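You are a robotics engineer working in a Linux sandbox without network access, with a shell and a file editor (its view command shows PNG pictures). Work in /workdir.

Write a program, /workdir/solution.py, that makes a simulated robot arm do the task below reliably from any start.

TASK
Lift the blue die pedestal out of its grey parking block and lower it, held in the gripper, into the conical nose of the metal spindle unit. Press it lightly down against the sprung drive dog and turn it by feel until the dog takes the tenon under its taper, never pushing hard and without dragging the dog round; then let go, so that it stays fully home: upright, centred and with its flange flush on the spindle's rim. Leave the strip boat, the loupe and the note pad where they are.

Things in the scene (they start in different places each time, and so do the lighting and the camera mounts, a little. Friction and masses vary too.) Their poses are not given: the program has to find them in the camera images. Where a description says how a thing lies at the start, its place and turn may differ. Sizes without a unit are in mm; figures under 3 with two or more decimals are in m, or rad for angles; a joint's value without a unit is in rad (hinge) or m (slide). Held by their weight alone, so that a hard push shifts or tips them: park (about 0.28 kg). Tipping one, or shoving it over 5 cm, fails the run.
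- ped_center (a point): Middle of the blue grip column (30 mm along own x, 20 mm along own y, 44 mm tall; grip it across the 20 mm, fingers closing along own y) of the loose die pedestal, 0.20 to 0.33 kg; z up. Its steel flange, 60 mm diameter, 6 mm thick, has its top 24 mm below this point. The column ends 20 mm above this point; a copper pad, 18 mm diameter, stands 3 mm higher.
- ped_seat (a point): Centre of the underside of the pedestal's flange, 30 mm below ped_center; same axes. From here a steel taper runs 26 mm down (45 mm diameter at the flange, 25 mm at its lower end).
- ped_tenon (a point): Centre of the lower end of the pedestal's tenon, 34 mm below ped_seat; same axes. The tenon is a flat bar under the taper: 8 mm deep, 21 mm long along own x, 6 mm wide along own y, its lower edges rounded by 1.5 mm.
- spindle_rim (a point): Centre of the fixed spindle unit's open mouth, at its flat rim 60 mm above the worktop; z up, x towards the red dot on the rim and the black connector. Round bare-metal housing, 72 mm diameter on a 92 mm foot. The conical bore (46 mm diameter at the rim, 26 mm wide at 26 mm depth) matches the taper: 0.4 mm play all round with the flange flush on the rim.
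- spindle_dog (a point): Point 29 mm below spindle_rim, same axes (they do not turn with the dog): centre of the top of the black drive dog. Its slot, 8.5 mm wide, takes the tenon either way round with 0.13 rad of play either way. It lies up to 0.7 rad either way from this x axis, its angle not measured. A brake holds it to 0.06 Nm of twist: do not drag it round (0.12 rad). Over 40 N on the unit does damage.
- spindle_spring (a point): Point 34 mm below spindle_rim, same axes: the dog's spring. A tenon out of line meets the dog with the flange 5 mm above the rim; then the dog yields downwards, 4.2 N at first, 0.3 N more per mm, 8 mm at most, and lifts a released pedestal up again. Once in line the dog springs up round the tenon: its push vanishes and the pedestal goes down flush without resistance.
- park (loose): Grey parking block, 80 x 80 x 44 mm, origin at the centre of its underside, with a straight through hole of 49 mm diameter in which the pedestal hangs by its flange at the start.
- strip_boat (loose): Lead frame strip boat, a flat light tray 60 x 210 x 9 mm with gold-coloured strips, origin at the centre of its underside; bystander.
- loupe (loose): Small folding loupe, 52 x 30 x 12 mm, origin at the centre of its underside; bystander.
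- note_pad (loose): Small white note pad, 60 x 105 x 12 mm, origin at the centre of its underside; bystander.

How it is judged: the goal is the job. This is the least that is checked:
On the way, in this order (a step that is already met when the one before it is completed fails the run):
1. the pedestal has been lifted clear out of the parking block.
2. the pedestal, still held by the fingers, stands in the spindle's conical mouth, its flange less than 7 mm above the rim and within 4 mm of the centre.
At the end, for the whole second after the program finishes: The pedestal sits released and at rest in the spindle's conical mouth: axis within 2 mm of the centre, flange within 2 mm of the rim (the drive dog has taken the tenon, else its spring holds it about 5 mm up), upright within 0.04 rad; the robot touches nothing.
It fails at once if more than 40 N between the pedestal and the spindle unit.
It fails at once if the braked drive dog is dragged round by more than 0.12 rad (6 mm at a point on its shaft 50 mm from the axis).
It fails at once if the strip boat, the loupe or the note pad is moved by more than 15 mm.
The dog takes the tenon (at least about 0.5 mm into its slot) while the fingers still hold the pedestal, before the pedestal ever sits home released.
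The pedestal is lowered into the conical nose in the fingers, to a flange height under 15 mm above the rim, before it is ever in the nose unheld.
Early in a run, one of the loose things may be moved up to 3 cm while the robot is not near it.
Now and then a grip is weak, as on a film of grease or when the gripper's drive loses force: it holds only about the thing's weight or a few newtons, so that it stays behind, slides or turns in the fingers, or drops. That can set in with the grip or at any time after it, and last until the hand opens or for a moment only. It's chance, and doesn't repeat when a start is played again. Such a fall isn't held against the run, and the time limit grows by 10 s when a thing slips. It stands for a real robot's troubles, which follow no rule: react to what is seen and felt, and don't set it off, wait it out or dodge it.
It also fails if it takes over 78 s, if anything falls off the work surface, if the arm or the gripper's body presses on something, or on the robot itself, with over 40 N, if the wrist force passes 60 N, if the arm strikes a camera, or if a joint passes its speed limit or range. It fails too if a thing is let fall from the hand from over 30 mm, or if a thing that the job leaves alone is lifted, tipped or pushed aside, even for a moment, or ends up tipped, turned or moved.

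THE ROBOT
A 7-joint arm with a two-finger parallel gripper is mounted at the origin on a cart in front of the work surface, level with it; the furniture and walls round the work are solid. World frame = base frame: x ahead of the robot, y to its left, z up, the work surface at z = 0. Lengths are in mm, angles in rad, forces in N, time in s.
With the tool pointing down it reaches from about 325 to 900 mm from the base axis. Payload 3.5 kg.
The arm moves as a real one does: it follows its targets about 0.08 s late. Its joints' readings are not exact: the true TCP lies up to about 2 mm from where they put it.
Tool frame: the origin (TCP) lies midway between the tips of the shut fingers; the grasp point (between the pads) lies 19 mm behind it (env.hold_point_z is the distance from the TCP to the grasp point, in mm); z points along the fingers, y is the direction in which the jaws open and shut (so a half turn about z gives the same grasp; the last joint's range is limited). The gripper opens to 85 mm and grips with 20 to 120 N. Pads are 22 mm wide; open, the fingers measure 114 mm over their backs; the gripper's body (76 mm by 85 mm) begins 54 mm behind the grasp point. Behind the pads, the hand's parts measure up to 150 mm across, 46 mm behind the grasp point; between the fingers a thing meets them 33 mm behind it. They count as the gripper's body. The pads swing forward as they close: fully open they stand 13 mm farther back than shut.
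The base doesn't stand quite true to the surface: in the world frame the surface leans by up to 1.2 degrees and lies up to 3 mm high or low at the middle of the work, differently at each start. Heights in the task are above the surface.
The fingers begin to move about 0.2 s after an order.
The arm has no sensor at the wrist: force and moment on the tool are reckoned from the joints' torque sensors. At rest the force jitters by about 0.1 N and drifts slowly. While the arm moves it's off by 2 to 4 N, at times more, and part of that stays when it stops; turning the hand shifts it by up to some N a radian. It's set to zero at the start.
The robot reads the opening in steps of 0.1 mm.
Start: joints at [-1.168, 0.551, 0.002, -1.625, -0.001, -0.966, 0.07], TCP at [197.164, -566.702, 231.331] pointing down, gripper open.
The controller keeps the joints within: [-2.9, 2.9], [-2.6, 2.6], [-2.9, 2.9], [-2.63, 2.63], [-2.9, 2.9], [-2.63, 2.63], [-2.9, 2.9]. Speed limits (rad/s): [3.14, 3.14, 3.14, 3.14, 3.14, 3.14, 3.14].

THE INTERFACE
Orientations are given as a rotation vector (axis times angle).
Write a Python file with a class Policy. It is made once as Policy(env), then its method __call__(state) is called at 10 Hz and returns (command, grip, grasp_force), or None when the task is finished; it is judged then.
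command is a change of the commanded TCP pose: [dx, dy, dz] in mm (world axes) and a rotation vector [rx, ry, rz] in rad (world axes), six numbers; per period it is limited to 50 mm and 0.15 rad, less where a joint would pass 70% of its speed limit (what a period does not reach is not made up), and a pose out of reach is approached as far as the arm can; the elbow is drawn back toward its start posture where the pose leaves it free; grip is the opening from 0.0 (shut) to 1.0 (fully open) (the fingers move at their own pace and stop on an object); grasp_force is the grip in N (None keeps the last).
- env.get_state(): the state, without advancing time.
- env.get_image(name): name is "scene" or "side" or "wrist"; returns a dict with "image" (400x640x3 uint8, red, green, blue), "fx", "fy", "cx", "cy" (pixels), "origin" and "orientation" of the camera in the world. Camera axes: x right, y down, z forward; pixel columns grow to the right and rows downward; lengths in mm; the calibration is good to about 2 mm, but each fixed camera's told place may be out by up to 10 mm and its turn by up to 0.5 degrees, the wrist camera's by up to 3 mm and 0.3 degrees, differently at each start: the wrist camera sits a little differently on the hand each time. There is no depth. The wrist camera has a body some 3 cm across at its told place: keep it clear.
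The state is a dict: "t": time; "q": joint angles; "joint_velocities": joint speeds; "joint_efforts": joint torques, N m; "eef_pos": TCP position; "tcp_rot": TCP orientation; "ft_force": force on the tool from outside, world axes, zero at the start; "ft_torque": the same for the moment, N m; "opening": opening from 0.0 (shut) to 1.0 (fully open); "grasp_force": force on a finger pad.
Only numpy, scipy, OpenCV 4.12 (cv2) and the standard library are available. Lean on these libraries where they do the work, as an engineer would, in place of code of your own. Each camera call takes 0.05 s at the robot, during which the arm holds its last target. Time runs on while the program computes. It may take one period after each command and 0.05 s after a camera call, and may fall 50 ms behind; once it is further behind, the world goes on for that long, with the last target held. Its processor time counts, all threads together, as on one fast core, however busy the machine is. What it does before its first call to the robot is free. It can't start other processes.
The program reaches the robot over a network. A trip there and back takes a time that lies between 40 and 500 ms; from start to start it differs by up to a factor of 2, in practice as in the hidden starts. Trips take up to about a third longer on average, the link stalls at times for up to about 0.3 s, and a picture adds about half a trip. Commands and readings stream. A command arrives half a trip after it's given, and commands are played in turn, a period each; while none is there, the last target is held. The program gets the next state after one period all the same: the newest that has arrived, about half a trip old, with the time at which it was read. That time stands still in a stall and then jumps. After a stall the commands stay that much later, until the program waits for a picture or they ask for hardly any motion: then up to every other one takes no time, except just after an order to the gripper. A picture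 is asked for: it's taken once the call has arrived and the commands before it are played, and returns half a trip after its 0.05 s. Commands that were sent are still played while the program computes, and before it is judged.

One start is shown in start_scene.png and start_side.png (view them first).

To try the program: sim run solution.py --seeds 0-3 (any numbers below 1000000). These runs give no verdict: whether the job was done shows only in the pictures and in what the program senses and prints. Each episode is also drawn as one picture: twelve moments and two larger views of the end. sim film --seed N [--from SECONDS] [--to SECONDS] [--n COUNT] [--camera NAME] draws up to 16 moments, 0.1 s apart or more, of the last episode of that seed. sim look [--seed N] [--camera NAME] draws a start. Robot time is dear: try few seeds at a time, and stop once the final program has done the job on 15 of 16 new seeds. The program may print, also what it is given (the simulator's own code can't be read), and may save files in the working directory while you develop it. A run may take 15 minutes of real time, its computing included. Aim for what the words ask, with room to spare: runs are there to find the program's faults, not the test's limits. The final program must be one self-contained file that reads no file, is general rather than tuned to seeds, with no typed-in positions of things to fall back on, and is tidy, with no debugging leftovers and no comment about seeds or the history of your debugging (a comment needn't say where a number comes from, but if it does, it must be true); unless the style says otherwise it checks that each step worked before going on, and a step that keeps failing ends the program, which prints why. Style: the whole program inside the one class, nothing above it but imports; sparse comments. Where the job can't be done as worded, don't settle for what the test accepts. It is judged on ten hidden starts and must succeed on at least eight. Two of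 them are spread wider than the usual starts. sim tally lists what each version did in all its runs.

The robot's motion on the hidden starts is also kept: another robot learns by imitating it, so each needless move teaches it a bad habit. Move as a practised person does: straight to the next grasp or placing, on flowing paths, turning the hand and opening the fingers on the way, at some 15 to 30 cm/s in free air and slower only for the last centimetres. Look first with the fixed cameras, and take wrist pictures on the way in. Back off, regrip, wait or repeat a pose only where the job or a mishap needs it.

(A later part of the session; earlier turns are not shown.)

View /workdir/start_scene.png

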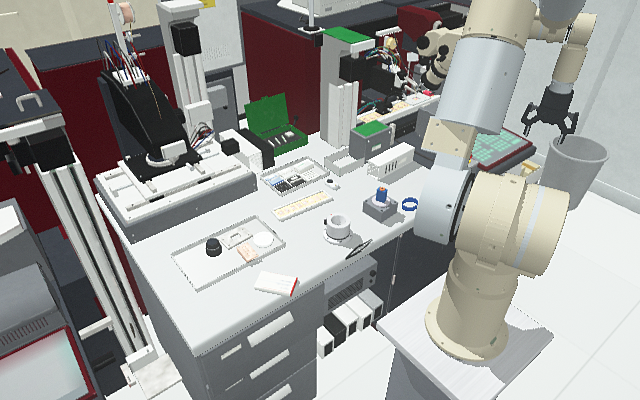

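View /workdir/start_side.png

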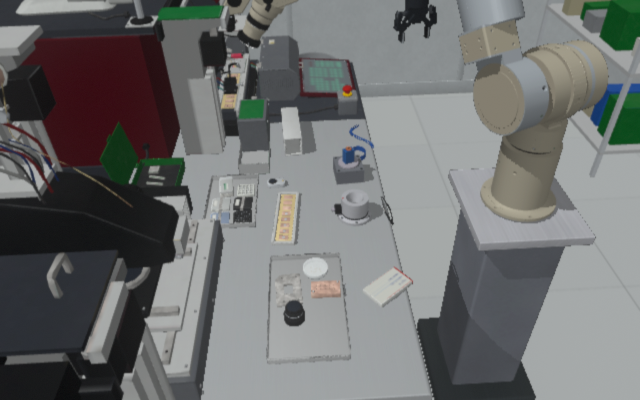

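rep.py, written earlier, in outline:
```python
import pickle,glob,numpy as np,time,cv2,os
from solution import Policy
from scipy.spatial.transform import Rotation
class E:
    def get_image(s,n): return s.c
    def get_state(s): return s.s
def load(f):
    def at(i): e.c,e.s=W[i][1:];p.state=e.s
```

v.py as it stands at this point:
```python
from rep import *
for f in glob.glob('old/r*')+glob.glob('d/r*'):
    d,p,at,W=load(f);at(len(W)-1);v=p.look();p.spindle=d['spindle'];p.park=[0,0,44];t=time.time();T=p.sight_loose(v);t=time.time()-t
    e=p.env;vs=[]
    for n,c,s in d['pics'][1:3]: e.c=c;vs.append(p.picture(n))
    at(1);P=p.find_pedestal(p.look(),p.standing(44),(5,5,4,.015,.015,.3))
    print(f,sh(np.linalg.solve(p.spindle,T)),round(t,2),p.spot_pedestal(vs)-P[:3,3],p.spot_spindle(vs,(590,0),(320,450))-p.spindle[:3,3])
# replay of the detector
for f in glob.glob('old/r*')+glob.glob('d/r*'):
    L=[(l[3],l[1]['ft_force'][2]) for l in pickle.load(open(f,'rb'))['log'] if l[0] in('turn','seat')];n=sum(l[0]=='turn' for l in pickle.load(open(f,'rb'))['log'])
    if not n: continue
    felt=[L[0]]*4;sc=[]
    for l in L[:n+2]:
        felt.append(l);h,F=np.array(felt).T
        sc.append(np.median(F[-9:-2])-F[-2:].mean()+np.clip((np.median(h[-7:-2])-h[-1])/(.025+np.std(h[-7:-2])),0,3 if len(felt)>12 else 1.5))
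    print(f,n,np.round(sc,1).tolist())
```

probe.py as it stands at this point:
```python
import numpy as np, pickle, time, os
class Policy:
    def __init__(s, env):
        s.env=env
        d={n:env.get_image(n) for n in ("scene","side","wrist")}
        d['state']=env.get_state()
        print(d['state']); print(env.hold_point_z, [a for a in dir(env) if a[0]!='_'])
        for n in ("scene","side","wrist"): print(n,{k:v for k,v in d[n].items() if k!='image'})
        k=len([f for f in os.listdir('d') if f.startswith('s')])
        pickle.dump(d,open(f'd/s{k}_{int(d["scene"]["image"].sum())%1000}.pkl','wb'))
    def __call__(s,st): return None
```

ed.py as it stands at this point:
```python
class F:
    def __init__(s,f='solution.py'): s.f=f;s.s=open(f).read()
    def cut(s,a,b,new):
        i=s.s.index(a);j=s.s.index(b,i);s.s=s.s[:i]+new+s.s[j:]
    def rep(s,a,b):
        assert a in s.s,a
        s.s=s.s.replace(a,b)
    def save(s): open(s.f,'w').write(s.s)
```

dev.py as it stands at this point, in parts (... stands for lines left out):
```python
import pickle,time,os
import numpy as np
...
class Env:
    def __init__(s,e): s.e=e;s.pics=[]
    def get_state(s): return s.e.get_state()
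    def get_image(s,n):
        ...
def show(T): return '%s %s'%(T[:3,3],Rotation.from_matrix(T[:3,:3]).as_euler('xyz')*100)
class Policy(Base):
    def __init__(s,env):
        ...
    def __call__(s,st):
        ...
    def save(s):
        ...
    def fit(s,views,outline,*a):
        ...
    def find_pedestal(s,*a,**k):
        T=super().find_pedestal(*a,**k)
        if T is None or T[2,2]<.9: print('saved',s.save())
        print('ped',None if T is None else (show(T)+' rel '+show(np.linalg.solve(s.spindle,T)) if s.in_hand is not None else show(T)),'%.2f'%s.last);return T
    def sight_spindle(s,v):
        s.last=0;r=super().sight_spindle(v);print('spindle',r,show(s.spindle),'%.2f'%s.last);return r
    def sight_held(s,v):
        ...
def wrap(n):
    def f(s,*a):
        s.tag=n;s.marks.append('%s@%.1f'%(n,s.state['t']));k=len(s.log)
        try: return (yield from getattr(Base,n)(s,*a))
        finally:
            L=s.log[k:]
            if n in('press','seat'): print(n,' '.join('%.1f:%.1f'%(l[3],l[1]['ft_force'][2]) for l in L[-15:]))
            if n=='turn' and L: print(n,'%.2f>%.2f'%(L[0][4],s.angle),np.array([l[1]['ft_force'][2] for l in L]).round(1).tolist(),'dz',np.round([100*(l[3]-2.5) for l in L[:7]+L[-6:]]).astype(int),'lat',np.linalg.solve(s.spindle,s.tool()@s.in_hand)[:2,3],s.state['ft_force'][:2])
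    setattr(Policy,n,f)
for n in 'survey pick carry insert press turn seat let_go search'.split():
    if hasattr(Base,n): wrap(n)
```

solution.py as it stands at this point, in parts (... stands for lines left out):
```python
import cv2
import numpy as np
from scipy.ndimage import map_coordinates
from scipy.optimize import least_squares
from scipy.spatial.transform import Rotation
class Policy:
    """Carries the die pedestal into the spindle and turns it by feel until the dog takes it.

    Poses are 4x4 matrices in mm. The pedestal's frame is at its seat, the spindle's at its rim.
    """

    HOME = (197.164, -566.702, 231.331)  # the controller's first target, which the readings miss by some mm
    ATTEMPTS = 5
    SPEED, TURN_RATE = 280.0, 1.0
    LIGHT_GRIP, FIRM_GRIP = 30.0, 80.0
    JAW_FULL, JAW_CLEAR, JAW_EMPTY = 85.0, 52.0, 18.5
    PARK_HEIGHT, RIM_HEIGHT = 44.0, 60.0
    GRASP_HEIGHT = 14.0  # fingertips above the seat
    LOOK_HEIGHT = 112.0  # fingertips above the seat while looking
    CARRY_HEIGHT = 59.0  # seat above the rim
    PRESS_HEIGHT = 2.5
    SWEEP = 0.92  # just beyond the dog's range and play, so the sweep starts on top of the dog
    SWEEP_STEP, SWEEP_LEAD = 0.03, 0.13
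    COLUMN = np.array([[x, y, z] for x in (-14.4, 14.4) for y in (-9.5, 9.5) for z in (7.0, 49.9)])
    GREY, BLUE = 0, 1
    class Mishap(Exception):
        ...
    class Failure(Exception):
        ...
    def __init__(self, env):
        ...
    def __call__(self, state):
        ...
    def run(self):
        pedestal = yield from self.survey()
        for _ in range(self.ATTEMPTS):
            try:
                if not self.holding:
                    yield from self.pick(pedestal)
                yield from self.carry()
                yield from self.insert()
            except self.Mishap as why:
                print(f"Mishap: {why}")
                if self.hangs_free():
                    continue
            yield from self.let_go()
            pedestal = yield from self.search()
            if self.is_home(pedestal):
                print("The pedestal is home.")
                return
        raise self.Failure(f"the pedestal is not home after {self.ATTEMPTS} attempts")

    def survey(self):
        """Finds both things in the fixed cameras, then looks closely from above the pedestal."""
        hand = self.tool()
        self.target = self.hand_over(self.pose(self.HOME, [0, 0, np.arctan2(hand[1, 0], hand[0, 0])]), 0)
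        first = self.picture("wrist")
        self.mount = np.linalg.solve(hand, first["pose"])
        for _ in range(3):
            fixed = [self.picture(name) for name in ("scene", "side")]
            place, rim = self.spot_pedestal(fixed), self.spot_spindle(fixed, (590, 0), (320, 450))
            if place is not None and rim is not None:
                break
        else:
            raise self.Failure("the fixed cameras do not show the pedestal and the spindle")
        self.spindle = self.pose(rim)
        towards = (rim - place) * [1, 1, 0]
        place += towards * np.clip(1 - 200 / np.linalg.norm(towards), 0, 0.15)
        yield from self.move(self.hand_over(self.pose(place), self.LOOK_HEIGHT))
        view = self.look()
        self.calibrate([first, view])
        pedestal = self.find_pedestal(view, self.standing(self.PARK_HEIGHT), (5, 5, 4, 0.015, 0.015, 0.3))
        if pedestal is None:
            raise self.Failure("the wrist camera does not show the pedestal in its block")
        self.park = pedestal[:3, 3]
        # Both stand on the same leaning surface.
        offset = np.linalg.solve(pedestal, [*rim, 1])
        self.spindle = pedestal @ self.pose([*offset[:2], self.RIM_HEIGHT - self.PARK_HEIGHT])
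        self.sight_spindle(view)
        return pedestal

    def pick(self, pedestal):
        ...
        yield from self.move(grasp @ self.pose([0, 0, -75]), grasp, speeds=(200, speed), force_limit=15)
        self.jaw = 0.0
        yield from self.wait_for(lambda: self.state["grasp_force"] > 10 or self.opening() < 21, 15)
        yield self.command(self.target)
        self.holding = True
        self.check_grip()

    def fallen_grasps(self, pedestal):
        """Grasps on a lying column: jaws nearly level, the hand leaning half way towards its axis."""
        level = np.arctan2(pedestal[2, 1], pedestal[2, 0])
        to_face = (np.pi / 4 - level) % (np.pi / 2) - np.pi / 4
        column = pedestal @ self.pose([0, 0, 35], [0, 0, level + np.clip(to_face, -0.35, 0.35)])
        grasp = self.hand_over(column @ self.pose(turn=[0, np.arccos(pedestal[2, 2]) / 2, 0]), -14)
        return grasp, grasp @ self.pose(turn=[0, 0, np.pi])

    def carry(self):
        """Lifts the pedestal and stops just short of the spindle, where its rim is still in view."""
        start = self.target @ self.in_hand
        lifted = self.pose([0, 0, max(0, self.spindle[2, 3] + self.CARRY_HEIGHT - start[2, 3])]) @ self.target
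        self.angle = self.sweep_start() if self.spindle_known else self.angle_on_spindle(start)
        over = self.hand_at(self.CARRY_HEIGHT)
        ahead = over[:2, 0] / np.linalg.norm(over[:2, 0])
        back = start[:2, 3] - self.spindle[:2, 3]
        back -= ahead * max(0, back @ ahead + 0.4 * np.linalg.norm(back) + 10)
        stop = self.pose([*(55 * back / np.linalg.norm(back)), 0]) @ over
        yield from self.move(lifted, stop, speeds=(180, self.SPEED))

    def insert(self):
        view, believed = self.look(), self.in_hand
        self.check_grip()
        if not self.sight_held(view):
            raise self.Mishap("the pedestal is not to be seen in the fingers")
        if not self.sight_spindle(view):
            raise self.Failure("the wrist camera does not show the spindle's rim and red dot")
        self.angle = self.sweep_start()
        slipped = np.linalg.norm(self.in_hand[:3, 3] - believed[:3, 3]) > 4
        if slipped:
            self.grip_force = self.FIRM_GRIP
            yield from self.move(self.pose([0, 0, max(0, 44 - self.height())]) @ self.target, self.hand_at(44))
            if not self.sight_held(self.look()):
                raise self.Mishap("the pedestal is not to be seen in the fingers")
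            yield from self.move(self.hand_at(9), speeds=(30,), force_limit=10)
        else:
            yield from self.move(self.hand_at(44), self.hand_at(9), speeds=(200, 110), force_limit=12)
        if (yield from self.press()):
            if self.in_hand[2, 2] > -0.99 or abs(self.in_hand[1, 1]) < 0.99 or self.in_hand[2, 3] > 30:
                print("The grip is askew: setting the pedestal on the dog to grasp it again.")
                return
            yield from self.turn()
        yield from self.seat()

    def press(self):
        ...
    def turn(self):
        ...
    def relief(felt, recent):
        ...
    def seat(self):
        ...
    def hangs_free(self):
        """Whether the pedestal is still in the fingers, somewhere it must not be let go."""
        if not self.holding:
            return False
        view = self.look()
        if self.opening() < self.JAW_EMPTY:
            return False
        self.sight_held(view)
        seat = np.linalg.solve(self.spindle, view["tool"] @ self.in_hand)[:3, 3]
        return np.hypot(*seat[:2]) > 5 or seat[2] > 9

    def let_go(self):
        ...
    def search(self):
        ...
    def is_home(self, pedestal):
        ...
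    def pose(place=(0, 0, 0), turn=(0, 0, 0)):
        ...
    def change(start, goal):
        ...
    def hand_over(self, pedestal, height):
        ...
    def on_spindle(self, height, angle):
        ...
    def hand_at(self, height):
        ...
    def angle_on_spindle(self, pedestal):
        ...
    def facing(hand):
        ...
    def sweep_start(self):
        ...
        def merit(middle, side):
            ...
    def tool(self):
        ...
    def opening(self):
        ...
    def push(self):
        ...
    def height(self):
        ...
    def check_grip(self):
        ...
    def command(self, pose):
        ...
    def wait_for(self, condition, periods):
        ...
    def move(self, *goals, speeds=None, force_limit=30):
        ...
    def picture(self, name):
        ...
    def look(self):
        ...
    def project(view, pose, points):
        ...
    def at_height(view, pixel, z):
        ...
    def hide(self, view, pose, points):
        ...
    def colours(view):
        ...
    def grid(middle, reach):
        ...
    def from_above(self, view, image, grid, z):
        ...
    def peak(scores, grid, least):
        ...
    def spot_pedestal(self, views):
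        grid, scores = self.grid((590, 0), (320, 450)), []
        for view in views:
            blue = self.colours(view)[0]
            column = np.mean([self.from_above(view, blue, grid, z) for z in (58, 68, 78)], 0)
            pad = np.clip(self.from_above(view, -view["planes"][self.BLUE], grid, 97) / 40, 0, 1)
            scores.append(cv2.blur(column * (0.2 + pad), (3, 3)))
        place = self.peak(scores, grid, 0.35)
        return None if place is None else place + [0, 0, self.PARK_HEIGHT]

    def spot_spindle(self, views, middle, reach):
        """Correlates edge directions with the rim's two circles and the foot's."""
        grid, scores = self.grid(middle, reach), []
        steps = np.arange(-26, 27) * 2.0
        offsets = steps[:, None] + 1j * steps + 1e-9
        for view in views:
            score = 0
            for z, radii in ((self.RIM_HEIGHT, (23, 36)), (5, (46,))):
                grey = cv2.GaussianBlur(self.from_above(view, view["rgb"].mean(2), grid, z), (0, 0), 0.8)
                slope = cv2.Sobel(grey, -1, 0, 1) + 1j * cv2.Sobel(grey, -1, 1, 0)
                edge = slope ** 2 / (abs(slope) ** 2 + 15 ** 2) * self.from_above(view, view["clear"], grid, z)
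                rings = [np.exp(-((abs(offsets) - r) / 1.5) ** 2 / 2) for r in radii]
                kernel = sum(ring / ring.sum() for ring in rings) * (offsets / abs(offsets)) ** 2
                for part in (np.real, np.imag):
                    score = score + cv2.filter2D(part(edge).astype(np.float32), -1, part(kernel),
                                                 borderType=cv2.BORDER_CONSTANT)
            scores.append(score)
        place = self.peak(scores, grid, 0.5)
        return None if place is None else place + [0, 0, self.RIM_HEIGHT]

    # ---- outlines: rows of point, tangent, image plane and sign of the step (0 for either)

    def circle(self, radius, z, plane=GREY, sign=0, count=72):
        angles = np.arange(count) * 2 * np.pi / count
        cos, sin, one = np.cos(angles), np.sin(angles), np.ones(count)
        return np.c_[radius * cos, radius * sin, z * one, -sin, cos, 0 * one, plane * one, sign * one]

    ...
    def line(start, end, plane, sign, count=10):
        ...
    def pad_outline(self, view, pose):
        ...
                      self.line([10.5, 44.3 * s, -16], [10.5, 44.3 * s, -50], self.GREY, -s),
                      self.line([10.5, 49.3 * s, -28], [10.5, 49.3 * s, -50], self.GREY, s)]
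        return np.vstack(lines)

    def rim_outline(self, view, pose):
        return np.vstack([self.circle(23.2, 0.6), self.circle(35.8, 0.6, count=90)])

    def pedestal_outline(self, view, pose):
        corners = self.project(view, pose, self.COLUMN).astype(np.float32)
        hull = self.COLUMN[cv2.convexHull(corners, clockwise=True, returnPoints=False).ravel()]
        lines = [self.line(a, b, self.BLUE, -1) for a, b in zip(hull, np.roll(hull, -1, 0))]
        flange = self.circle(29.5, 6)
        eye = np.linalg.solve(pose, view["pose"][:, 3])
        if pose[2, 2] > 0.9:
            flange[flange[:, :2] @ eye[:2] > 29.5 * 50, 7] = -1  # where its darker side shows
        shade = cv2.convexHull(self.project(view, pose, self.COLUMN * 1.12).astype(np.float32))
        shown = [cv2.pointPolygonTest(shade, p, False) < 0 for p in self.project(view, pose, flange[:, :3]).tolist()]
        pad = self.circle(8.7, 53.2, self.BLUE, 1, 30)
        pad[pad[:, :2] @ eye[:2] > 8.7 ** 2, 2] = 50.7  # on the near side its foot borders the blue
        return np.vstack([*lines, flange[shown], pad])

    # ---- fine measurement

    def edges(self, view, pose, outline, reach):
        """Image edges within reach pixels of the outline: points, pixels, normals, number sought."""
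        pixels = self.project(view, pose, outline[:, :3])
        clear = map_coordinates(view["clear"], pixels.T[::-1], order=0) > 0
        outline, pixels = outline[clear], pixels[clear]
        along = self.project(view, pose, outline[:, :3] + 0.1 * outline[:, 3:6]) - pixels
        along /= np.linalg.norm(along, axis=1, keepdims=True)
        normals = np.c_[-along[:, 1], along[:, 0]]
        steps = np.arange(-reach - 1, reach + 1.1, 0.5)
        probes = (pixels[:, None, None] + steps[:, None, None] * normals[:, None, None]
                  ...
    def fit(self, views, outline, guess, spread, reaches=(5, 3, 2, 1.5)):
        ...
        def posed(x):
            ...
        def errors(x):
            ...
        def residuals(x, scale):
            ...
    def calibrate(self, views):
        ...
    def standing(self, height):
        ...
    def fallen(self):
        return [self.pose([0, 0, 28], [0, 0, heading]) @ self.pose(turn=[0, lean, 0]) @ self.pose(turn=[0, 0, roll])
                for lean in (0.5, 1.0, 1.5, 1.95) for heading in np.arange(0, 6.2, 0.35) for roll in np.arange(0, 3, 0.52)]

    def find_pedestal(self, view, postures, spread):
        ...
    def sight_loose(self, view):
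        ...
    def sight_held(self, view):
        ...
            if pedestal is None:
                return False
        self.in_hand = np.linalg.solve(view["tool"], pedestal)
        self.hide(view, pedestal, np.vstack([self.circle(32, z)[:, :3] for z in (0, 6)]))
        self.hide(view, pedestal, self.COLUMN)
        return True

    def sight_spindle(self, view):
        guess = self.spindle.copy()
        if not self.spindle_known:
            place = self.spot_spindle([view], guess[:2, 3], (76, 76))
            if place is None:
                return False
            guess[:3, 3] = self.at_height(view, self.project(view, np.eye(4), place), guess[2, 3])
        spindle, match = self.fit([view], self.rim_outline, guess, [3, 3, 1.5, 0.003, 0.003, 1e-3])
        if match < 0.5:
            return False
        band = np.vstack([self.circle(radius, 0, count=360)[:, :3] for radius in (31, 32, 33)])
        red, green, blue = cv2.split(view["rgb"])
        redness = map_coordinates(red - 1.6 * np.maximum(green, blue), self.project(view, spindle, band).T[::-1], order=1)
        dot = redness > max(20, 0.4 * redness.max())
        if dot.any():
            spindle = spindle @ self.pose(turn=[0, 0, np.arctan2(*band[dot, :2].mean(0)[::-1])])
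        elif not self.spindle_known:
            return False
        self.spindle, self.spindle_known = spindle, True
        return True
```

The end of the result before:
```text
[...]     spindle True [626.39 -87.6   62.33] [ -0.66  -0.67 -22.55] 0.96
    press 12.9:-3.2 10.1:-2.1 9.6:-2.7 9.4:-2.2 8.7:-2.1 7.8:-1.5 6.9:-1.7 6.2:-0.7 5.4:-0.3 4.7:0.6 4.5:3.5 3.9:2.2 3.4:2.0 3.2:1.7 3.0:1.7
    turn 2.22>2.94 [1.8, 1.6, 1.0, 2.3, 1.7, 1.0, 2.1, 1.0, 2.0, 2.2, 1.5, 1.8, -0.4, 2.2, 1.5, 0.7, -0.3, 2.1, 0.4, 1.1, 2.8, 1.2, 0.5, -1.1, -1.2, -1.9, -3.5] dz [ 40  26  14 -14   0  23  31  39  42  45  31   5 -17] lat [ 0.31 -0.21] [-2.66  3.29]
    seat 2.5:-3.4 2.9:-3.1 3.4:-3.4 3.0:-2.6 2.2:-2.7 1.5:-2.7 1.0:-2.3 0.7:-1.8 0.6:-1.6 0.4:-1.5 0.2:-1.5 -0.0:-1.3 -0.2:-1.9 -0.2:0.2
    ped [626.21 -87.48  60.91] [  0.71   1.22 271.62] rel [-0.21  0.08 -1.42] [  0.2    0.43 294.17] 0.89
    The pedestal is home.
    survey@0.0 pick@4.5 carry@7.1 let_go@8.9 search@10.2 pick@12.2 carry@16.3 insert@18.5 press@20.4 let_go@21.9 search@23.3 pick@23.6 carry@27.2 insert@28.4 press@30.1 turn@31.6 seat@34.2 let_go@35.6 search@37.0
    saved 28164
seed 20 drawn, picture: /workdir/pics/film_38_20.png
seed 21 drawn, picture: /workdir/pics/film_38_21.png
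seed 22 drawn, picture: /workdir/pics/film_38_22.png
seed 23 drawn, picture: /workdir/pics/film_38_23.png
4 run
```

```bash
cd /workdir; cat > v.py <<'E'
from rep import *
R=[]
for f,ids in(('25766',(2,3,6,7)),('28368',(2,3,4,5)),('28164',(2,3,4,1))):
    d,p,at,W=load(f'd/r{f}.pkl');R.append(np.hstack([W[i][1]['image'][:,80:560,::-1] for i in ids]))
d=pickle.load(open('d/r29114.pkl','rb'));e=p.env;vs=[];r=[]
for n,c,s in d['pics'][1:3]: e.c=c;vs.append(p.picture(n));r.append(cv2.resize(c['image'][100:300,220:460,::-1],None,fx=2,fy=2))
def pk(scores,grid,least):
    for s in scores: r.append(cv2.resize(cv2.applyColorMap((s*120).clip(0,255).astype(np.uint8),cv2.COLORMAP_JET),(480,400)));print(s.max())
p.peak=pk;p.spot_spindle(vs,(590,0),(320,450))
R.append(np.hstack(r))
cv2.imwrite('w.png',np.vstack(R))
E
python3 v.py
```

View /workdir/w.png

```text
1.0792568
1.1525364
```

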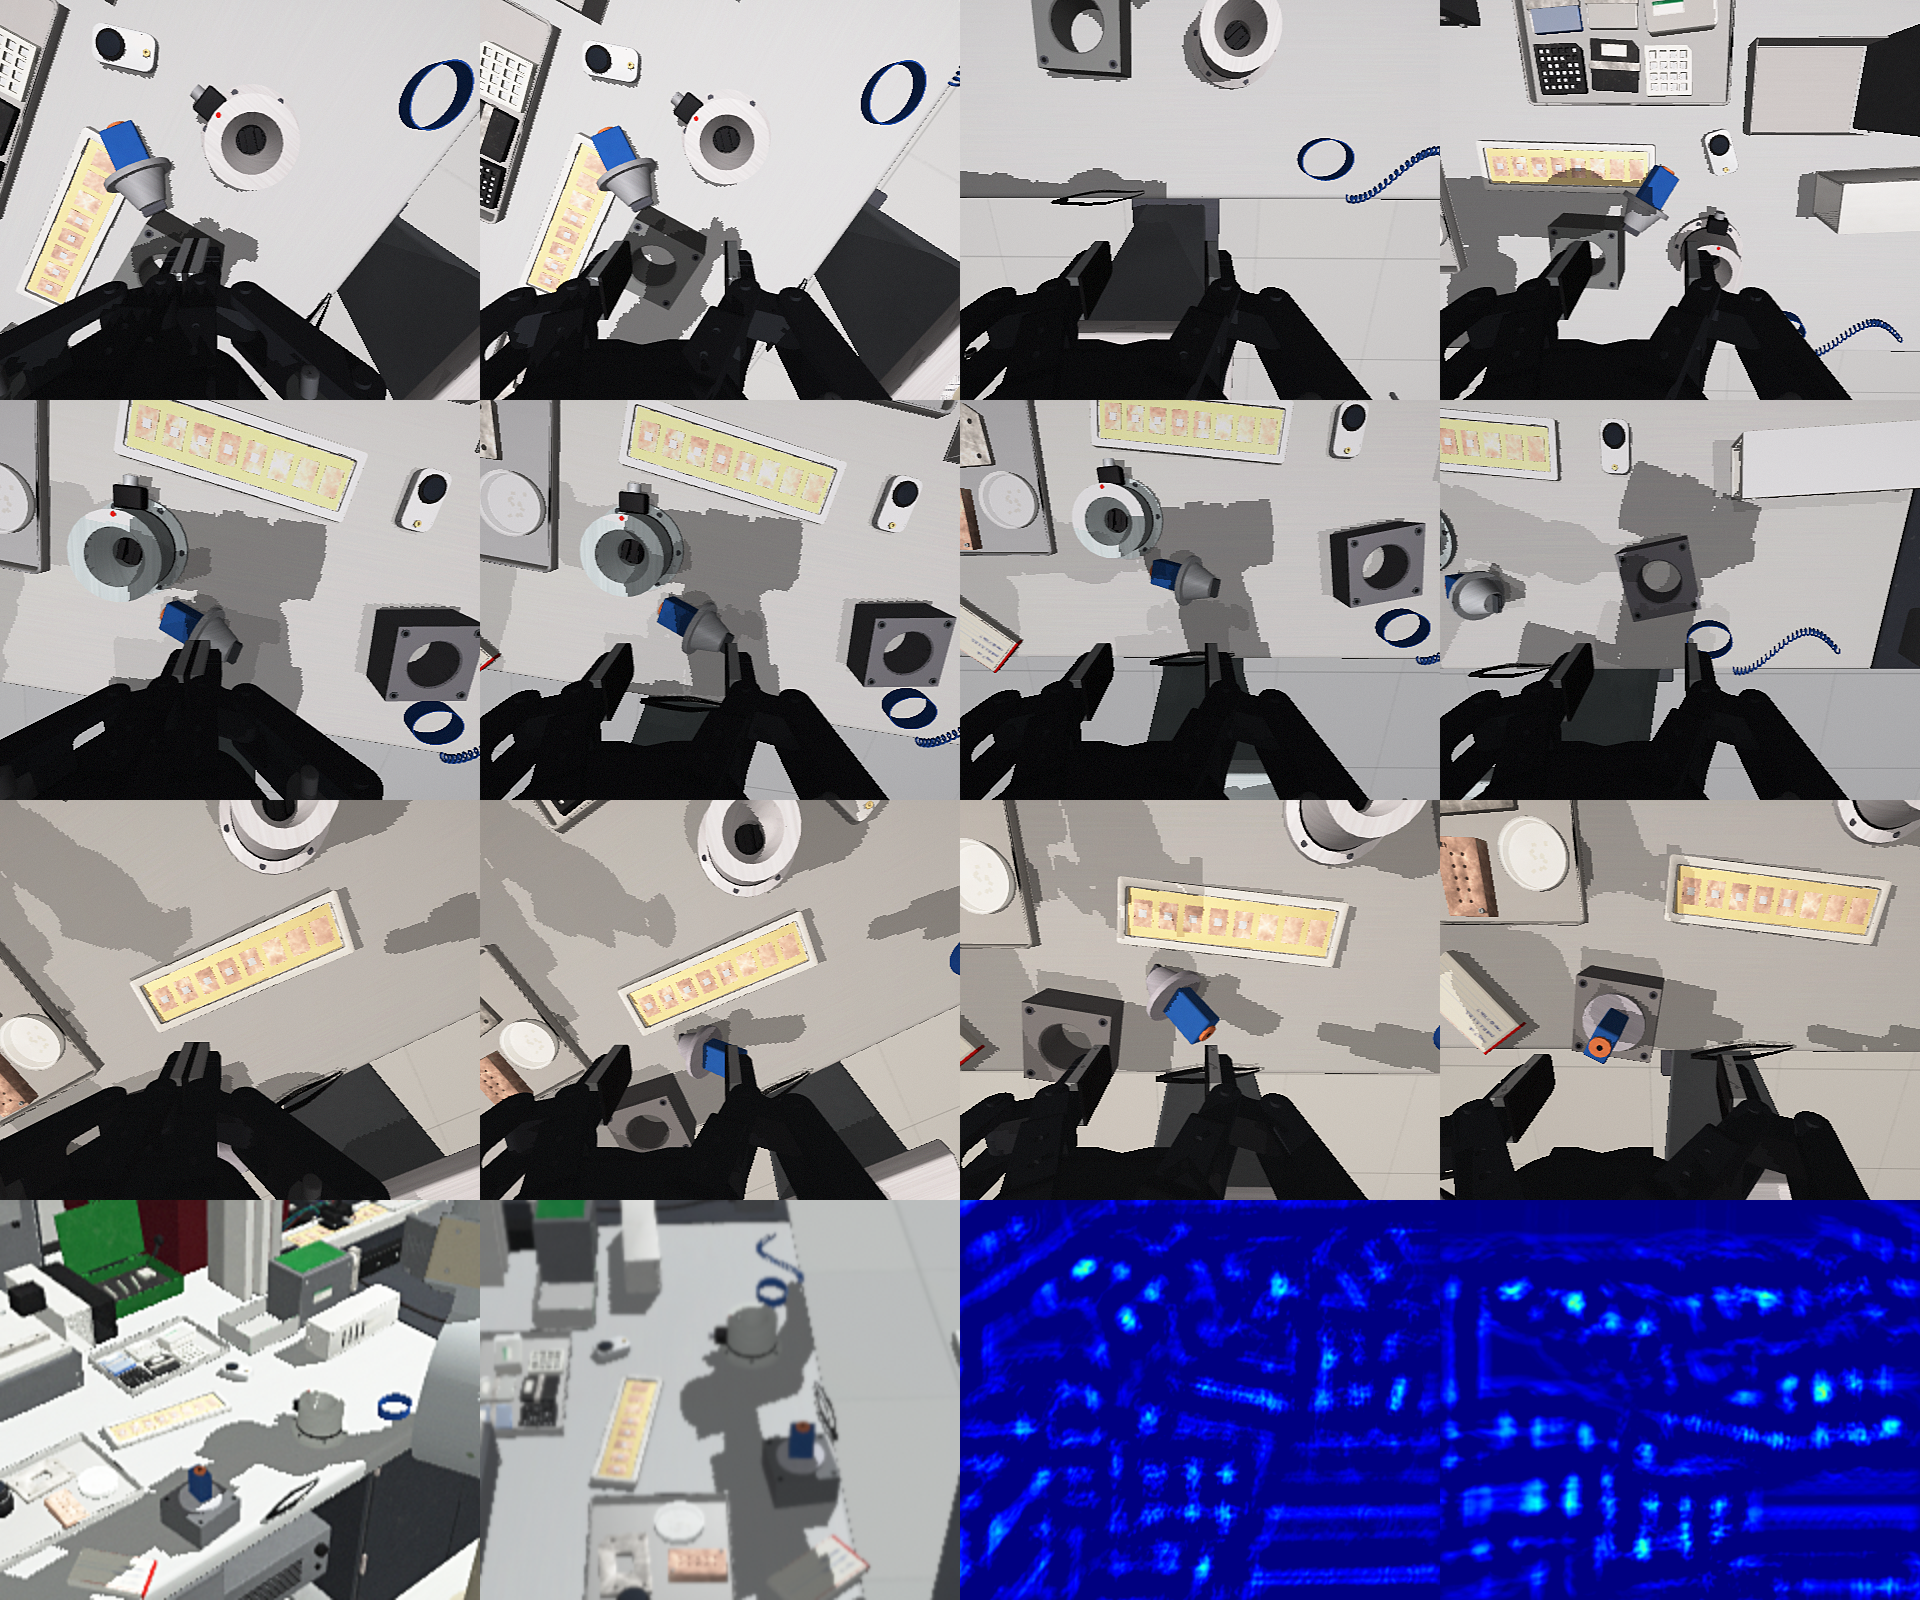

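```bash
cd /workdir; cat > probe.py <<'E'
import pickle
class Policy:
    def __init__(s, env):
        d={n:env.get_image(n) for n in ("scene","side")}
        pickle.dump(d,open('d/s_%d.pkl'%(abs(d['scene']['origin'][0])*100),'wb'))
    def __call__(s,st): return None
E
sim run probe.py --seeds 100-131 | tail -1
cat > co.py <<'E'
from rep import *
import sys
def allfixed():
    for f in sorted(glob.glob('d/s*.pkl')): d=pickle.load(open(f,'rb'));yield f,[d['scene'],d['side']]
    for f in sorted(glob.glob('d/r*.pkl')+glob.glob('old/r*')): d=pickle.load(open(f,'rb'));yield f,[x[1] for x in d['pics'][1:3]]
e=E();p=Policy(e)
def views(cs):
    o=[]
    for c in cs: e.c=c;o.append(p.picture(''))
    return o
if __name__=='__main__':
  T=[];out={}
  for f,cs in allfixed():
    vs=views(cs);P=p.spot_pedestal(vs);S=p.spot_spindle(vs,(590,0),(320,450));out[f]=(P,S)
    im=cs[1]['image'][...,::-1].copy()
    for X,c in((P,(0,255,0)),(S,(0,0,255))):
        if X is not None: cv2.circle(im,tuple(p.project(vs[1],np.eye(4),X).astype(int)),3,c,-1)
    im=im[120:280,240:420].copy();cv2.putText(im,f[2:-4],(0,12),0,.4,(0,0,255));T.append(im)
  T+=[T[0]*0]*(-len(T)%10);cv2.imwrite('w.png',np.vstack([np.hstack(T[i:i+10]) for i in range(0,len(T),10)]))
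  pickle.dump(out,open('truth0.pkl','wb'))
E
python3 co.py
```

View /workdir/w.png

```text
32 run
```

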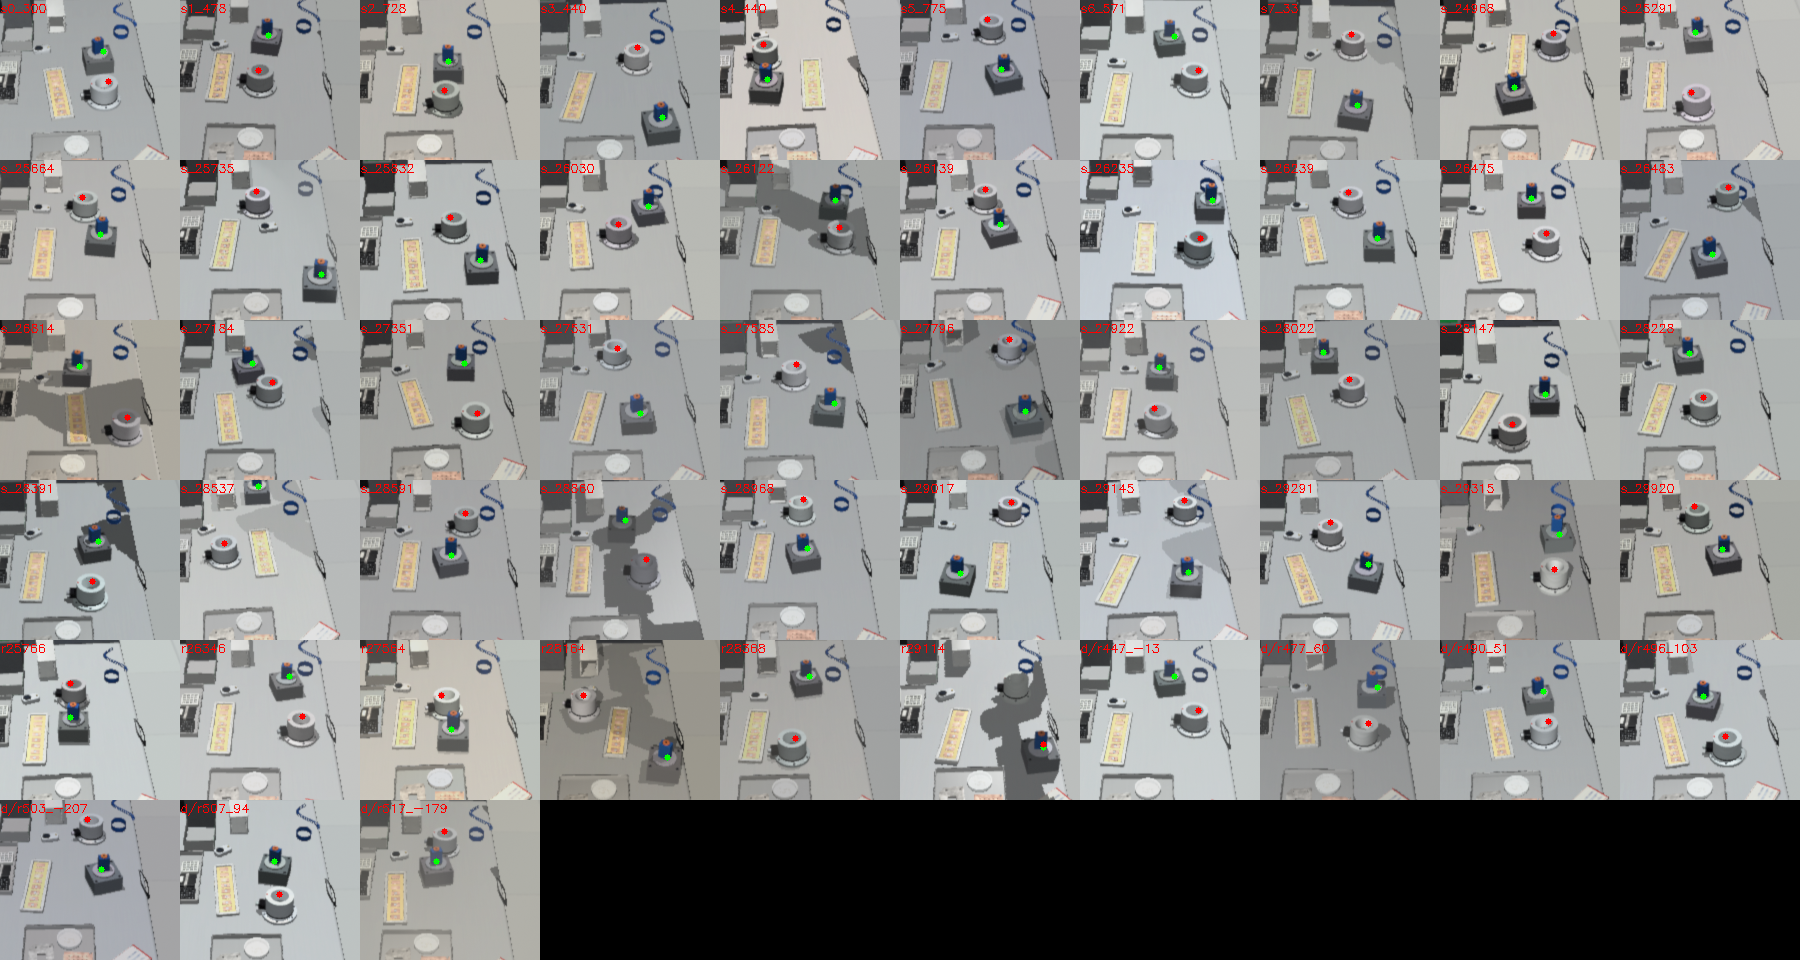

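```bash
cd /workdir; cat > co2.py <<'E'
from co import *
tr=pickle.load(open('truth0.pkl','rb'));grid=p.grid((590,0),(320,450))
steps=np.arange(-26,27)*2.;off=steps[:,None]+1j*steps+1e-9
def ring(v,z,r,eps,arc=None):
    g=cv2.GaussianBlur(p.from_above(v,np.log(v['rgb'].mean(2)+20),grid,z),(0,0),.8)
    sl=cv2.Sobel(g,-1,0,1)+1j*cv2.Sobel(g,-1,1,0);ed=sl**2/(abs(sl)**2+eps**2)
    w=np.exp(-((abs(off)-r)/1.5)**2/2);eye=v['pose'][:2,3]-[520,0];c=(off/abs(off)/((eye[0]+1j*eye[1])/np.hypot(*eye))).real
    if arc=='front': w=w*(c>-.1)
    if arc=='side': w=w*(abs(c)<.3)
    k=w/w.sum()*(off/abs(off))**2
    return sum(cv2.filter2D(f(ed).astype(np.float32),-1,f(k),borderType=cv2.BORDER_CONSTANT) for f in(np.real,np.imag))
specs=[(60,23,None),(60,36,None),(5,46,None),(5,46,'front'),(8,36,'front'),(12,36,'front'),(35,36,'side')]
data=[]
for f,cs in allfixed():
    vs=views(cs);P,S=tr[f]
    if '29114' in f: S=p.at_height(vs[1],np.array([355,161]),60)
    data.append((f,P,S,{eps:np.array([[ring(v,z,r,eps,a) for z,r,a in specs] for v in vs],np.float16) for eps in(.03,.08)}))
for eps in(.03,.08):
  for w in([1,1,1,0,0,0,0],[1,1,0,1,0,0,0],[1,1,0,1,1,0,0],[1,1,0,1,0,1,0],[1,1,0,0,1,0,0],[1,1,0,1,1,0,.5],[1,1,0,.5,1,0,0]):
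    M=[]
    for f,P,S,F in data:
        t=np.mean([cv2.dilate(np.tensordot(w,x.astype(np.float32),1).astype(np.float32),np.ones((13,13),np.uint8)) for x in F[eps]],0)/sum(w)
        dS=np.linalg.norm(grid[...,:2]-S[:2],axis=2);dP=np.linalg.norm(grid[...,:2]-P[:2],axis=2)
        M.append((t[dS<25].max(),t[(dS>45)&(dP>80)&(dP<450)].max()))
    M=np.array(M);m=M[:,0]-M[:,1];print(eps,w,np.sort(m)[:5],np.median(m).round(2),'true min',np.sort(M[:,0])[:3],'false max',M[:,1].max().round(2))
print(np.sort([np.linalg.norm((P-S)[:2]) for f,P,S,F in data]).round())
print(np.array([S for f,P,S,F in data]).min(0),np.array([S for f,P,S,F in data]).max(0),np.array([P for f,P,S,F in data]).min(0),np.array([P for f,P,S,F in data]).max(0))
E
python3 co2.py
```

```text
0.03 [1, 1, 1, 0, 0, 0, 0] [0.07 0.09 0.18 0.18 0.18] 0.29 true min [0.41 0.41 0.49] false max 0.41
0.03 [1, 1, 0, 1, 0, 0, 0] [0.12 0.14 0.24 0.24 0.25] 0.34 true min [0.5  0.51 0.6 ] false max 0.45
0.03 [1, 1, 0, 1, 1, 0, 0] [0.13 0.22 0.24 0.24 0.28] 0.35 true min [0.51 0.54 0.61] false max 0.43
0.03 [1, 1, 0, 1, 0, 1, 0] [0.18 0.23 0.24 0.29 0.29] 0.37 true min [0.56 0.56 0.63] false max 0.43
0.03 [1, 1, 0, 0, 1, 0, 0] [0.14 0.2  0.21 0.24 0.25] 0.38 true min [0.51 0.57 0.6 ] false max 0.47
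0.03 [1, 1, 0, 1, 1, 0, 0.5] [0.1  0.2  0.2  0.21 0.22] 0.32 true min [0.52 0.56 0.6 ] false max 0.47
0.03 [1, 1, 0, 0.5, 1, 0, 0] [0.13 0.21 0.25 0.26 0.27] 0.38 true min [0.51 0.55 0.6 ] false max 0.42
0.08 [1, 1, 1, 0, 0, 0, 0] [0.03 0.05 0.15 0.17 0.18] 0.28 true min [0.33 0.33 0.42] false max 0.38
0.08 [1, 1, 0, 1, 0, 0, 0] [0.08 0.08 0.23 0.23 0.24] 0.33 true min [0.39 0.42 0.53] false max 0.41
0.08 [1, 1, 0, 1, 1, 0, 0] [0.1  0.19 0.21 0.25 0.25] 0.36 true min [0.43 0.46 0.56] false max 0.41
0.08 [1, 1, 0, 1, 0, 1, 0] [0.17 0.21 0.22 0.26 0.27] 0.37 true min [0.47 0.49 0.58] false max 0.39
0.08 [1, 1, 0, 0, 1, 0, 0] [0.13 0.16 0.21 0.22 0.25] 0.38 true min [0.45 0.49 0.54] false max 0.43
0.08 [1, 1, 0, 1, 1, 0, 0.5] [0.07 0.19 0.2  0.2  0.22] 0.33 true min [0.44 0.49 0.55] false max 0.43
0.08 [1, 1, 0, 0.5, 1, 0, 0] [0.11 0.19 0.23 0.24 0.26] 0.37 true min [0.43 0.47 0.55] false max 0.39
[124. 129. 132. 132. 140. 143. 145. 148. 148. 148. 159. 161. 163. 170. 174. 175. 182. 185. 186. 186. 186. 186. 189. 190. 193. 195. 195. 196. 199. 200. 201. 204. 206. 206. 221.
 221. 223. 247. 248. 269. 273. 276. 278. 286. 294. 298. 302. 303. 319. 326. 332. 337. 371.]
[ 436.83 -235.56   60.  ] [633.35 125.07  60.  ] [ 410. -335.   44.] [625. 173.  44.]
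```

```bash
cd /workdir; python3 - <<'E'
from ed import F
f=F()
f.cut("    def spot_spindle","    # ---- outlines",'''    def spot_spindle(self, views, middle, reach, pedestal):
        """Correlates edge directions with the rim's circles and the near halves of the foot's."""
        grid, scores = self.grid(middle, reach), []
        steps = np.arange(-26, 27) * 2.0
        offsets = steps[:, None] + 1j * steps + 1e-9
        for view in views:
            near = (offsets / complex(*(view["pose"][:2, 3] - middle))).real > 0
            brightness, score = np.log(view["rgb"].mean(2) + 20), 0
            for z, radii, shown in ((self.RIM_HEIGHT, (23, 36), 1), (12, (36,), near), (5, (46,), near)):
                image = cv2.GaussianBlur(self.from_above(view, brightness, grid, z), (0, 0), 0.8)
                slope = cv2.Sobel(image, -1, 0, 1) + 1j * cv2.Sobel(image, -1, 1, 0)
                edge = slope ** 2 / (abs(slope) ** 2 + 0.03 ** 2) * self.from_above(view, view["clear"], grid, z)
                rings = [shown * np.exp(-((abs(offsets) - radius) / 1.5) ** 2 / 2) for radius in radii]
                kernel = sum(ring / ring.sum() for ring in rings) * (offsets / abs(offsets)) ** 2 / 4
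                for part in (np.real, np.imag):
                    score += cv2.filter2D(part(edge).astype(np.float32), -1, part(kernel), borderType=cv2.BORDER_CONSTANT)
            scores.append(score * (np.linalg.norm(grid[..., :2] - pedestal[:2], axis=2) > 70))
        place = self.peak(scores, grid, 0.25)
        return None if place is None else place + [0, 0, self.RIM_HEIGHT]

''')
f.rep('''            place, rim = self.spot_pedestal(fixed), self.spot_spindle(fixed, (590, 0), (320, 450))
            if place is not None and rim is not None:''','''            place = self.spot_pedestal(fixed)
            rim = None if place is None else self.spot_spindle(fixed, *self.WORK_AREA, place)
            if rim is not None:''')
f.rep("self.grid((590, 0), (320, 450))","self.grid(*self.WORK_AREA)")
f.rep("    ATTEMPTS = 5\n","    WORK_AREA = (560, 0), (260, 480)  # middle and half size of what the fixed cameras search\n    ATTEMPTS = 6\n")
f.rep("def sight_spindle(self, view):","def sight_spindle(self, view, reach=76):")
f.rep("self.spot_spindle([view], guess[:2, 3], (76, 76))","self.spot_spindle([view], guess[:2, 3], (reach, reach), self.park)")
f.rep('''        if not self.sight_spindle(view):
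            raise self.Failure("the wrist camera does not show the spindle's rim and red dot")
''','''        if not self.sight_spindle(view) and not self.spindle_known:
            yield from self.move(self.pose([-40, 0, 100]) @ self.target)
            if not self.sight_spindle(self.look(), reach=300):
                raise self.Failure("the wrist camera does not show the spindle's rim and red dot")
            raise self.Mishap("the spindle was not where it was expected")
''')
f.cut("    def pedestal_outline","    # ---- fine",'''    def pedestal_outline(self, view, pose):
        def beside(outline, solid):
            hull = cv2.convexHull(self.project(view, pose, solid).astype(np.float32))
            pixels = self.project(view, pose, outline[:, :3]).tolist()
            return outline[[cv2.pointPolygonTest(hull, pixel, False) < 0 for pixel in pixels]]

        eye = np.linalg.solve(pose, view["pose"][:, 3])
        corners = self.project(view, pose, self.COLUMN).astype(np.float32)
        hull = self.COLUMN[cv2.convexHull(corners, clockwise=True, returnPoints=False).ravel()]
        column = np.vstack([self.line(a, b, self.BLUE, -1) for a, b in zip(hull, np.roll(hull, -1, 0))])
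        if eye[2] < 3:
            taper = np.vstack([self.circle(24, 0), self.circle(14, -27)])[:, :3]
            return np.vstack([beside(column, self.circle(31, 6)[:, :3]), beside(self.circle(29.5, 0), taper)])
        flange = self.circle(29.5, 6)
        if pose[2, 2] > 0.9:
            flange[flange[:, :2] @ eye[:2] > 29.5 * 50, 7] = -1  # where its darker side shows
        pad = self.circle(8.7, 53.2, self.BLUE, 1, 30)
        pad[pad[:, :2] @ eye[:2] > 8.7 ** 2, 2] = 50.7  # on the near side its foot borders the blue
        return np.vstack([column, beside(flange, self.COLUMN * 1.12), pad if eye[2] > 100 else pad[:0]])

''')
f.rep("for lean in (0.5, 1.0, 1.5, 1.95)","for lean in (0.5, 1.0, 1.55, 1.9)")
f.rep('''                if not self.holding:
                    yield from self.pick(pedestal)
                yield from self.carry()
                yield from self.insert()
''','''                if not self.holding:
                    yield from self.pick(pedestal)
                if (self.target @ self.in_hand)[2, 2] < 0.2:
                    yield from self.tip_up()
                else:
                    yield from self.carry()
                    yield from self.insert()
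''')
f.cut("    def fallen_grasps","    def carry",'''    def fallen_grasps(self, pedestal):
        """Grasps on a lying column: jaws nearly level, the hand leaning a little towards its axis."""
        level = np.arctan2(pedestal[2, 1], pedestal[2, 0])
        to_face = (np.pi / 4 - level) % (np.pi / 2) - np.pi / 4
        lean = np.arccos(pedestal[2, 2])
        column = pedestal @ self.pose([0, 0, 35], [0, 0, level + np.clip(to_face, -0.25, 0.25)])
        grasp = self.hand_over(column @ self.pose(turn=[0, lean - min(lean / 2, 0.47), 0]), -14)
        tips = np.array([[x, y, z, 1] for x in (-11, 11) for y, z in ((-33, -5), (33, -5), (-17, 0), (17, 0))])
        lowest = np.linalg.solve(self.spindle, grasp @ tips.T)[2].min() + self.RIM_HEIGHT
        grasp = grasp @ self.pose([0, 0, min(0, lowest - 5)])
        return grasp, grasp @ self.pose(turn=[0, 0, np.pi])

    def tip_up(self):
        """Rocks a pedestal that lies column down over its flange, so that the column points upwards."""
        pedestal = self.target @ self.in_hand
        hinge = np.cross(pedestal[:3, 2], [0, 0, 1])
        turn = hinge / np.linalg.norm(hinge) * (np.arccos(pedestal[2, 2]) - 1.05)
        about_seat = self.pose(pedestal[:3, 3], turn) @ self.pose(-pedestal[:3, 3]) @ self.target
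        yield from self.move(self.pose([0, 0, 15]) @ self.target, self.pose([0, 0, 15]) @ about_seat,
                             about_seat, speeds=(60, 60, 30), force_limit=15)

''')
f.rep('''        self.sight_held(view)
        seat = np.linalg.solve(self.spindle, view["tool"] @ self.in_hand)[:3, 3]
        return np.hypot(*seat[:2]) > 5 or seat[2] > 9''','''        self.sight_held(view)
        x, y, height = np.linalg.solve(self.spindle, view["tool"] @ self.in_hand)[:3, 3]
        in_cone, on_surface = np.hypot(x, y) < 5 and height < 9, height < 48 - self.RIM_HEIGHT
        return not (in_cone or on_surface)''')
f.save()
f=F('dev.py');f.rep("def sight_spindle(s,v):","def sight_spindle(s,v,**k):");f.rep("super().sight_spindle(v)","super().sight_spindle(v,**k)");f.rep("pick carry","pick tip_up carry");f.save()
E
cat > v.py <<'E'
from co import *
tr=pickle.load(open('truth0.pkl','rb'))
for f,cs in allfixed():
    vs=views(cs);P=p.spot_pedestal(vs);S=p.spot_spindle(vs,*p.WORK_AREA,P)
    if np.linalg.norm(S-tr[f][1])>12: print(f,S,tr[f])
R=[]
for f,ids in(('25766',(3,4,5,7)),('28368',(3,4,5,7)),('28164',(3,4,4,4))):
    d,p,at,W=load(f'd/r{f}.pkl');r=[];p.spindle=d['spindle'];p.park=[0,0,44]
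    for i in ids:
        at(i);v=p.look();t=time.time();T=p.sight_loose(v);t=time.time()-t
        if T is None: print(f,i,None,t);r.append(np.zeros((420,420,3),np.uint8));continue
        print(f,i,T[:3,3],T[:3,2],T[2,:2],p.fit([v],p.pedestal_outline,T,[1,1,1,.01,.01,.01],(1.5,))[1],t);u=p.project(v,T,np.array([0,0,15])).astype(int)
        r.append(overlay(p,v,T,p.pedestal_outline(v,T),(max(0,u[0]-70),max(0,u[1]-70),140,140)))
    R.append(np.hstack(r))
cv2.imwrite('w.png',np.vstack(R))
E
python3 v.py
```

View /workdir/w.png

```text
d/r29114.pkl [ 461.72 -134.28   60.  ] (array([418., 146.,  44.]), array([419.21, 155.21,  60.  ]))
25766 3 None 0.29619264602661133
25766 4 None 0.2937307357788086
25766 5 None 0.2841973304748535
25766 7 [606.22 -64.81  25.17] [ 0.78 -0.52 -0.35] [-0.71  0.61] 0.9696969696969697 0.4279308319091797
28368 3 None 0.27964210510253906
28368 4 None 0.29276323318481445
28368 5 None 0.23329448699951172
28368 7 None 0.27349233627319336
28164 3 [464.08  51.59  20.02] [-0.16 -0.63  0.76] [-0.22  0.6 ] 0.6630434782608695 0.2505066394805908
28164 4 [465.38  54.54  21.9 ] [-0.52 -0.64  0.56] [0.16 0.81] 0.9166666666666666 0.29934167861938477
28164 4 [465.38  54.54  21.9 ] [-0.52 -0.64  0.56] [0.16 0.81] 0.9166666666666666 0.30342912673950195
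28164 4 [465.38  54.54  21.9 ] [-0.52 -0.64  0.56] [0.16 0.81] 0.9166666666666666 0.307636022567749
```

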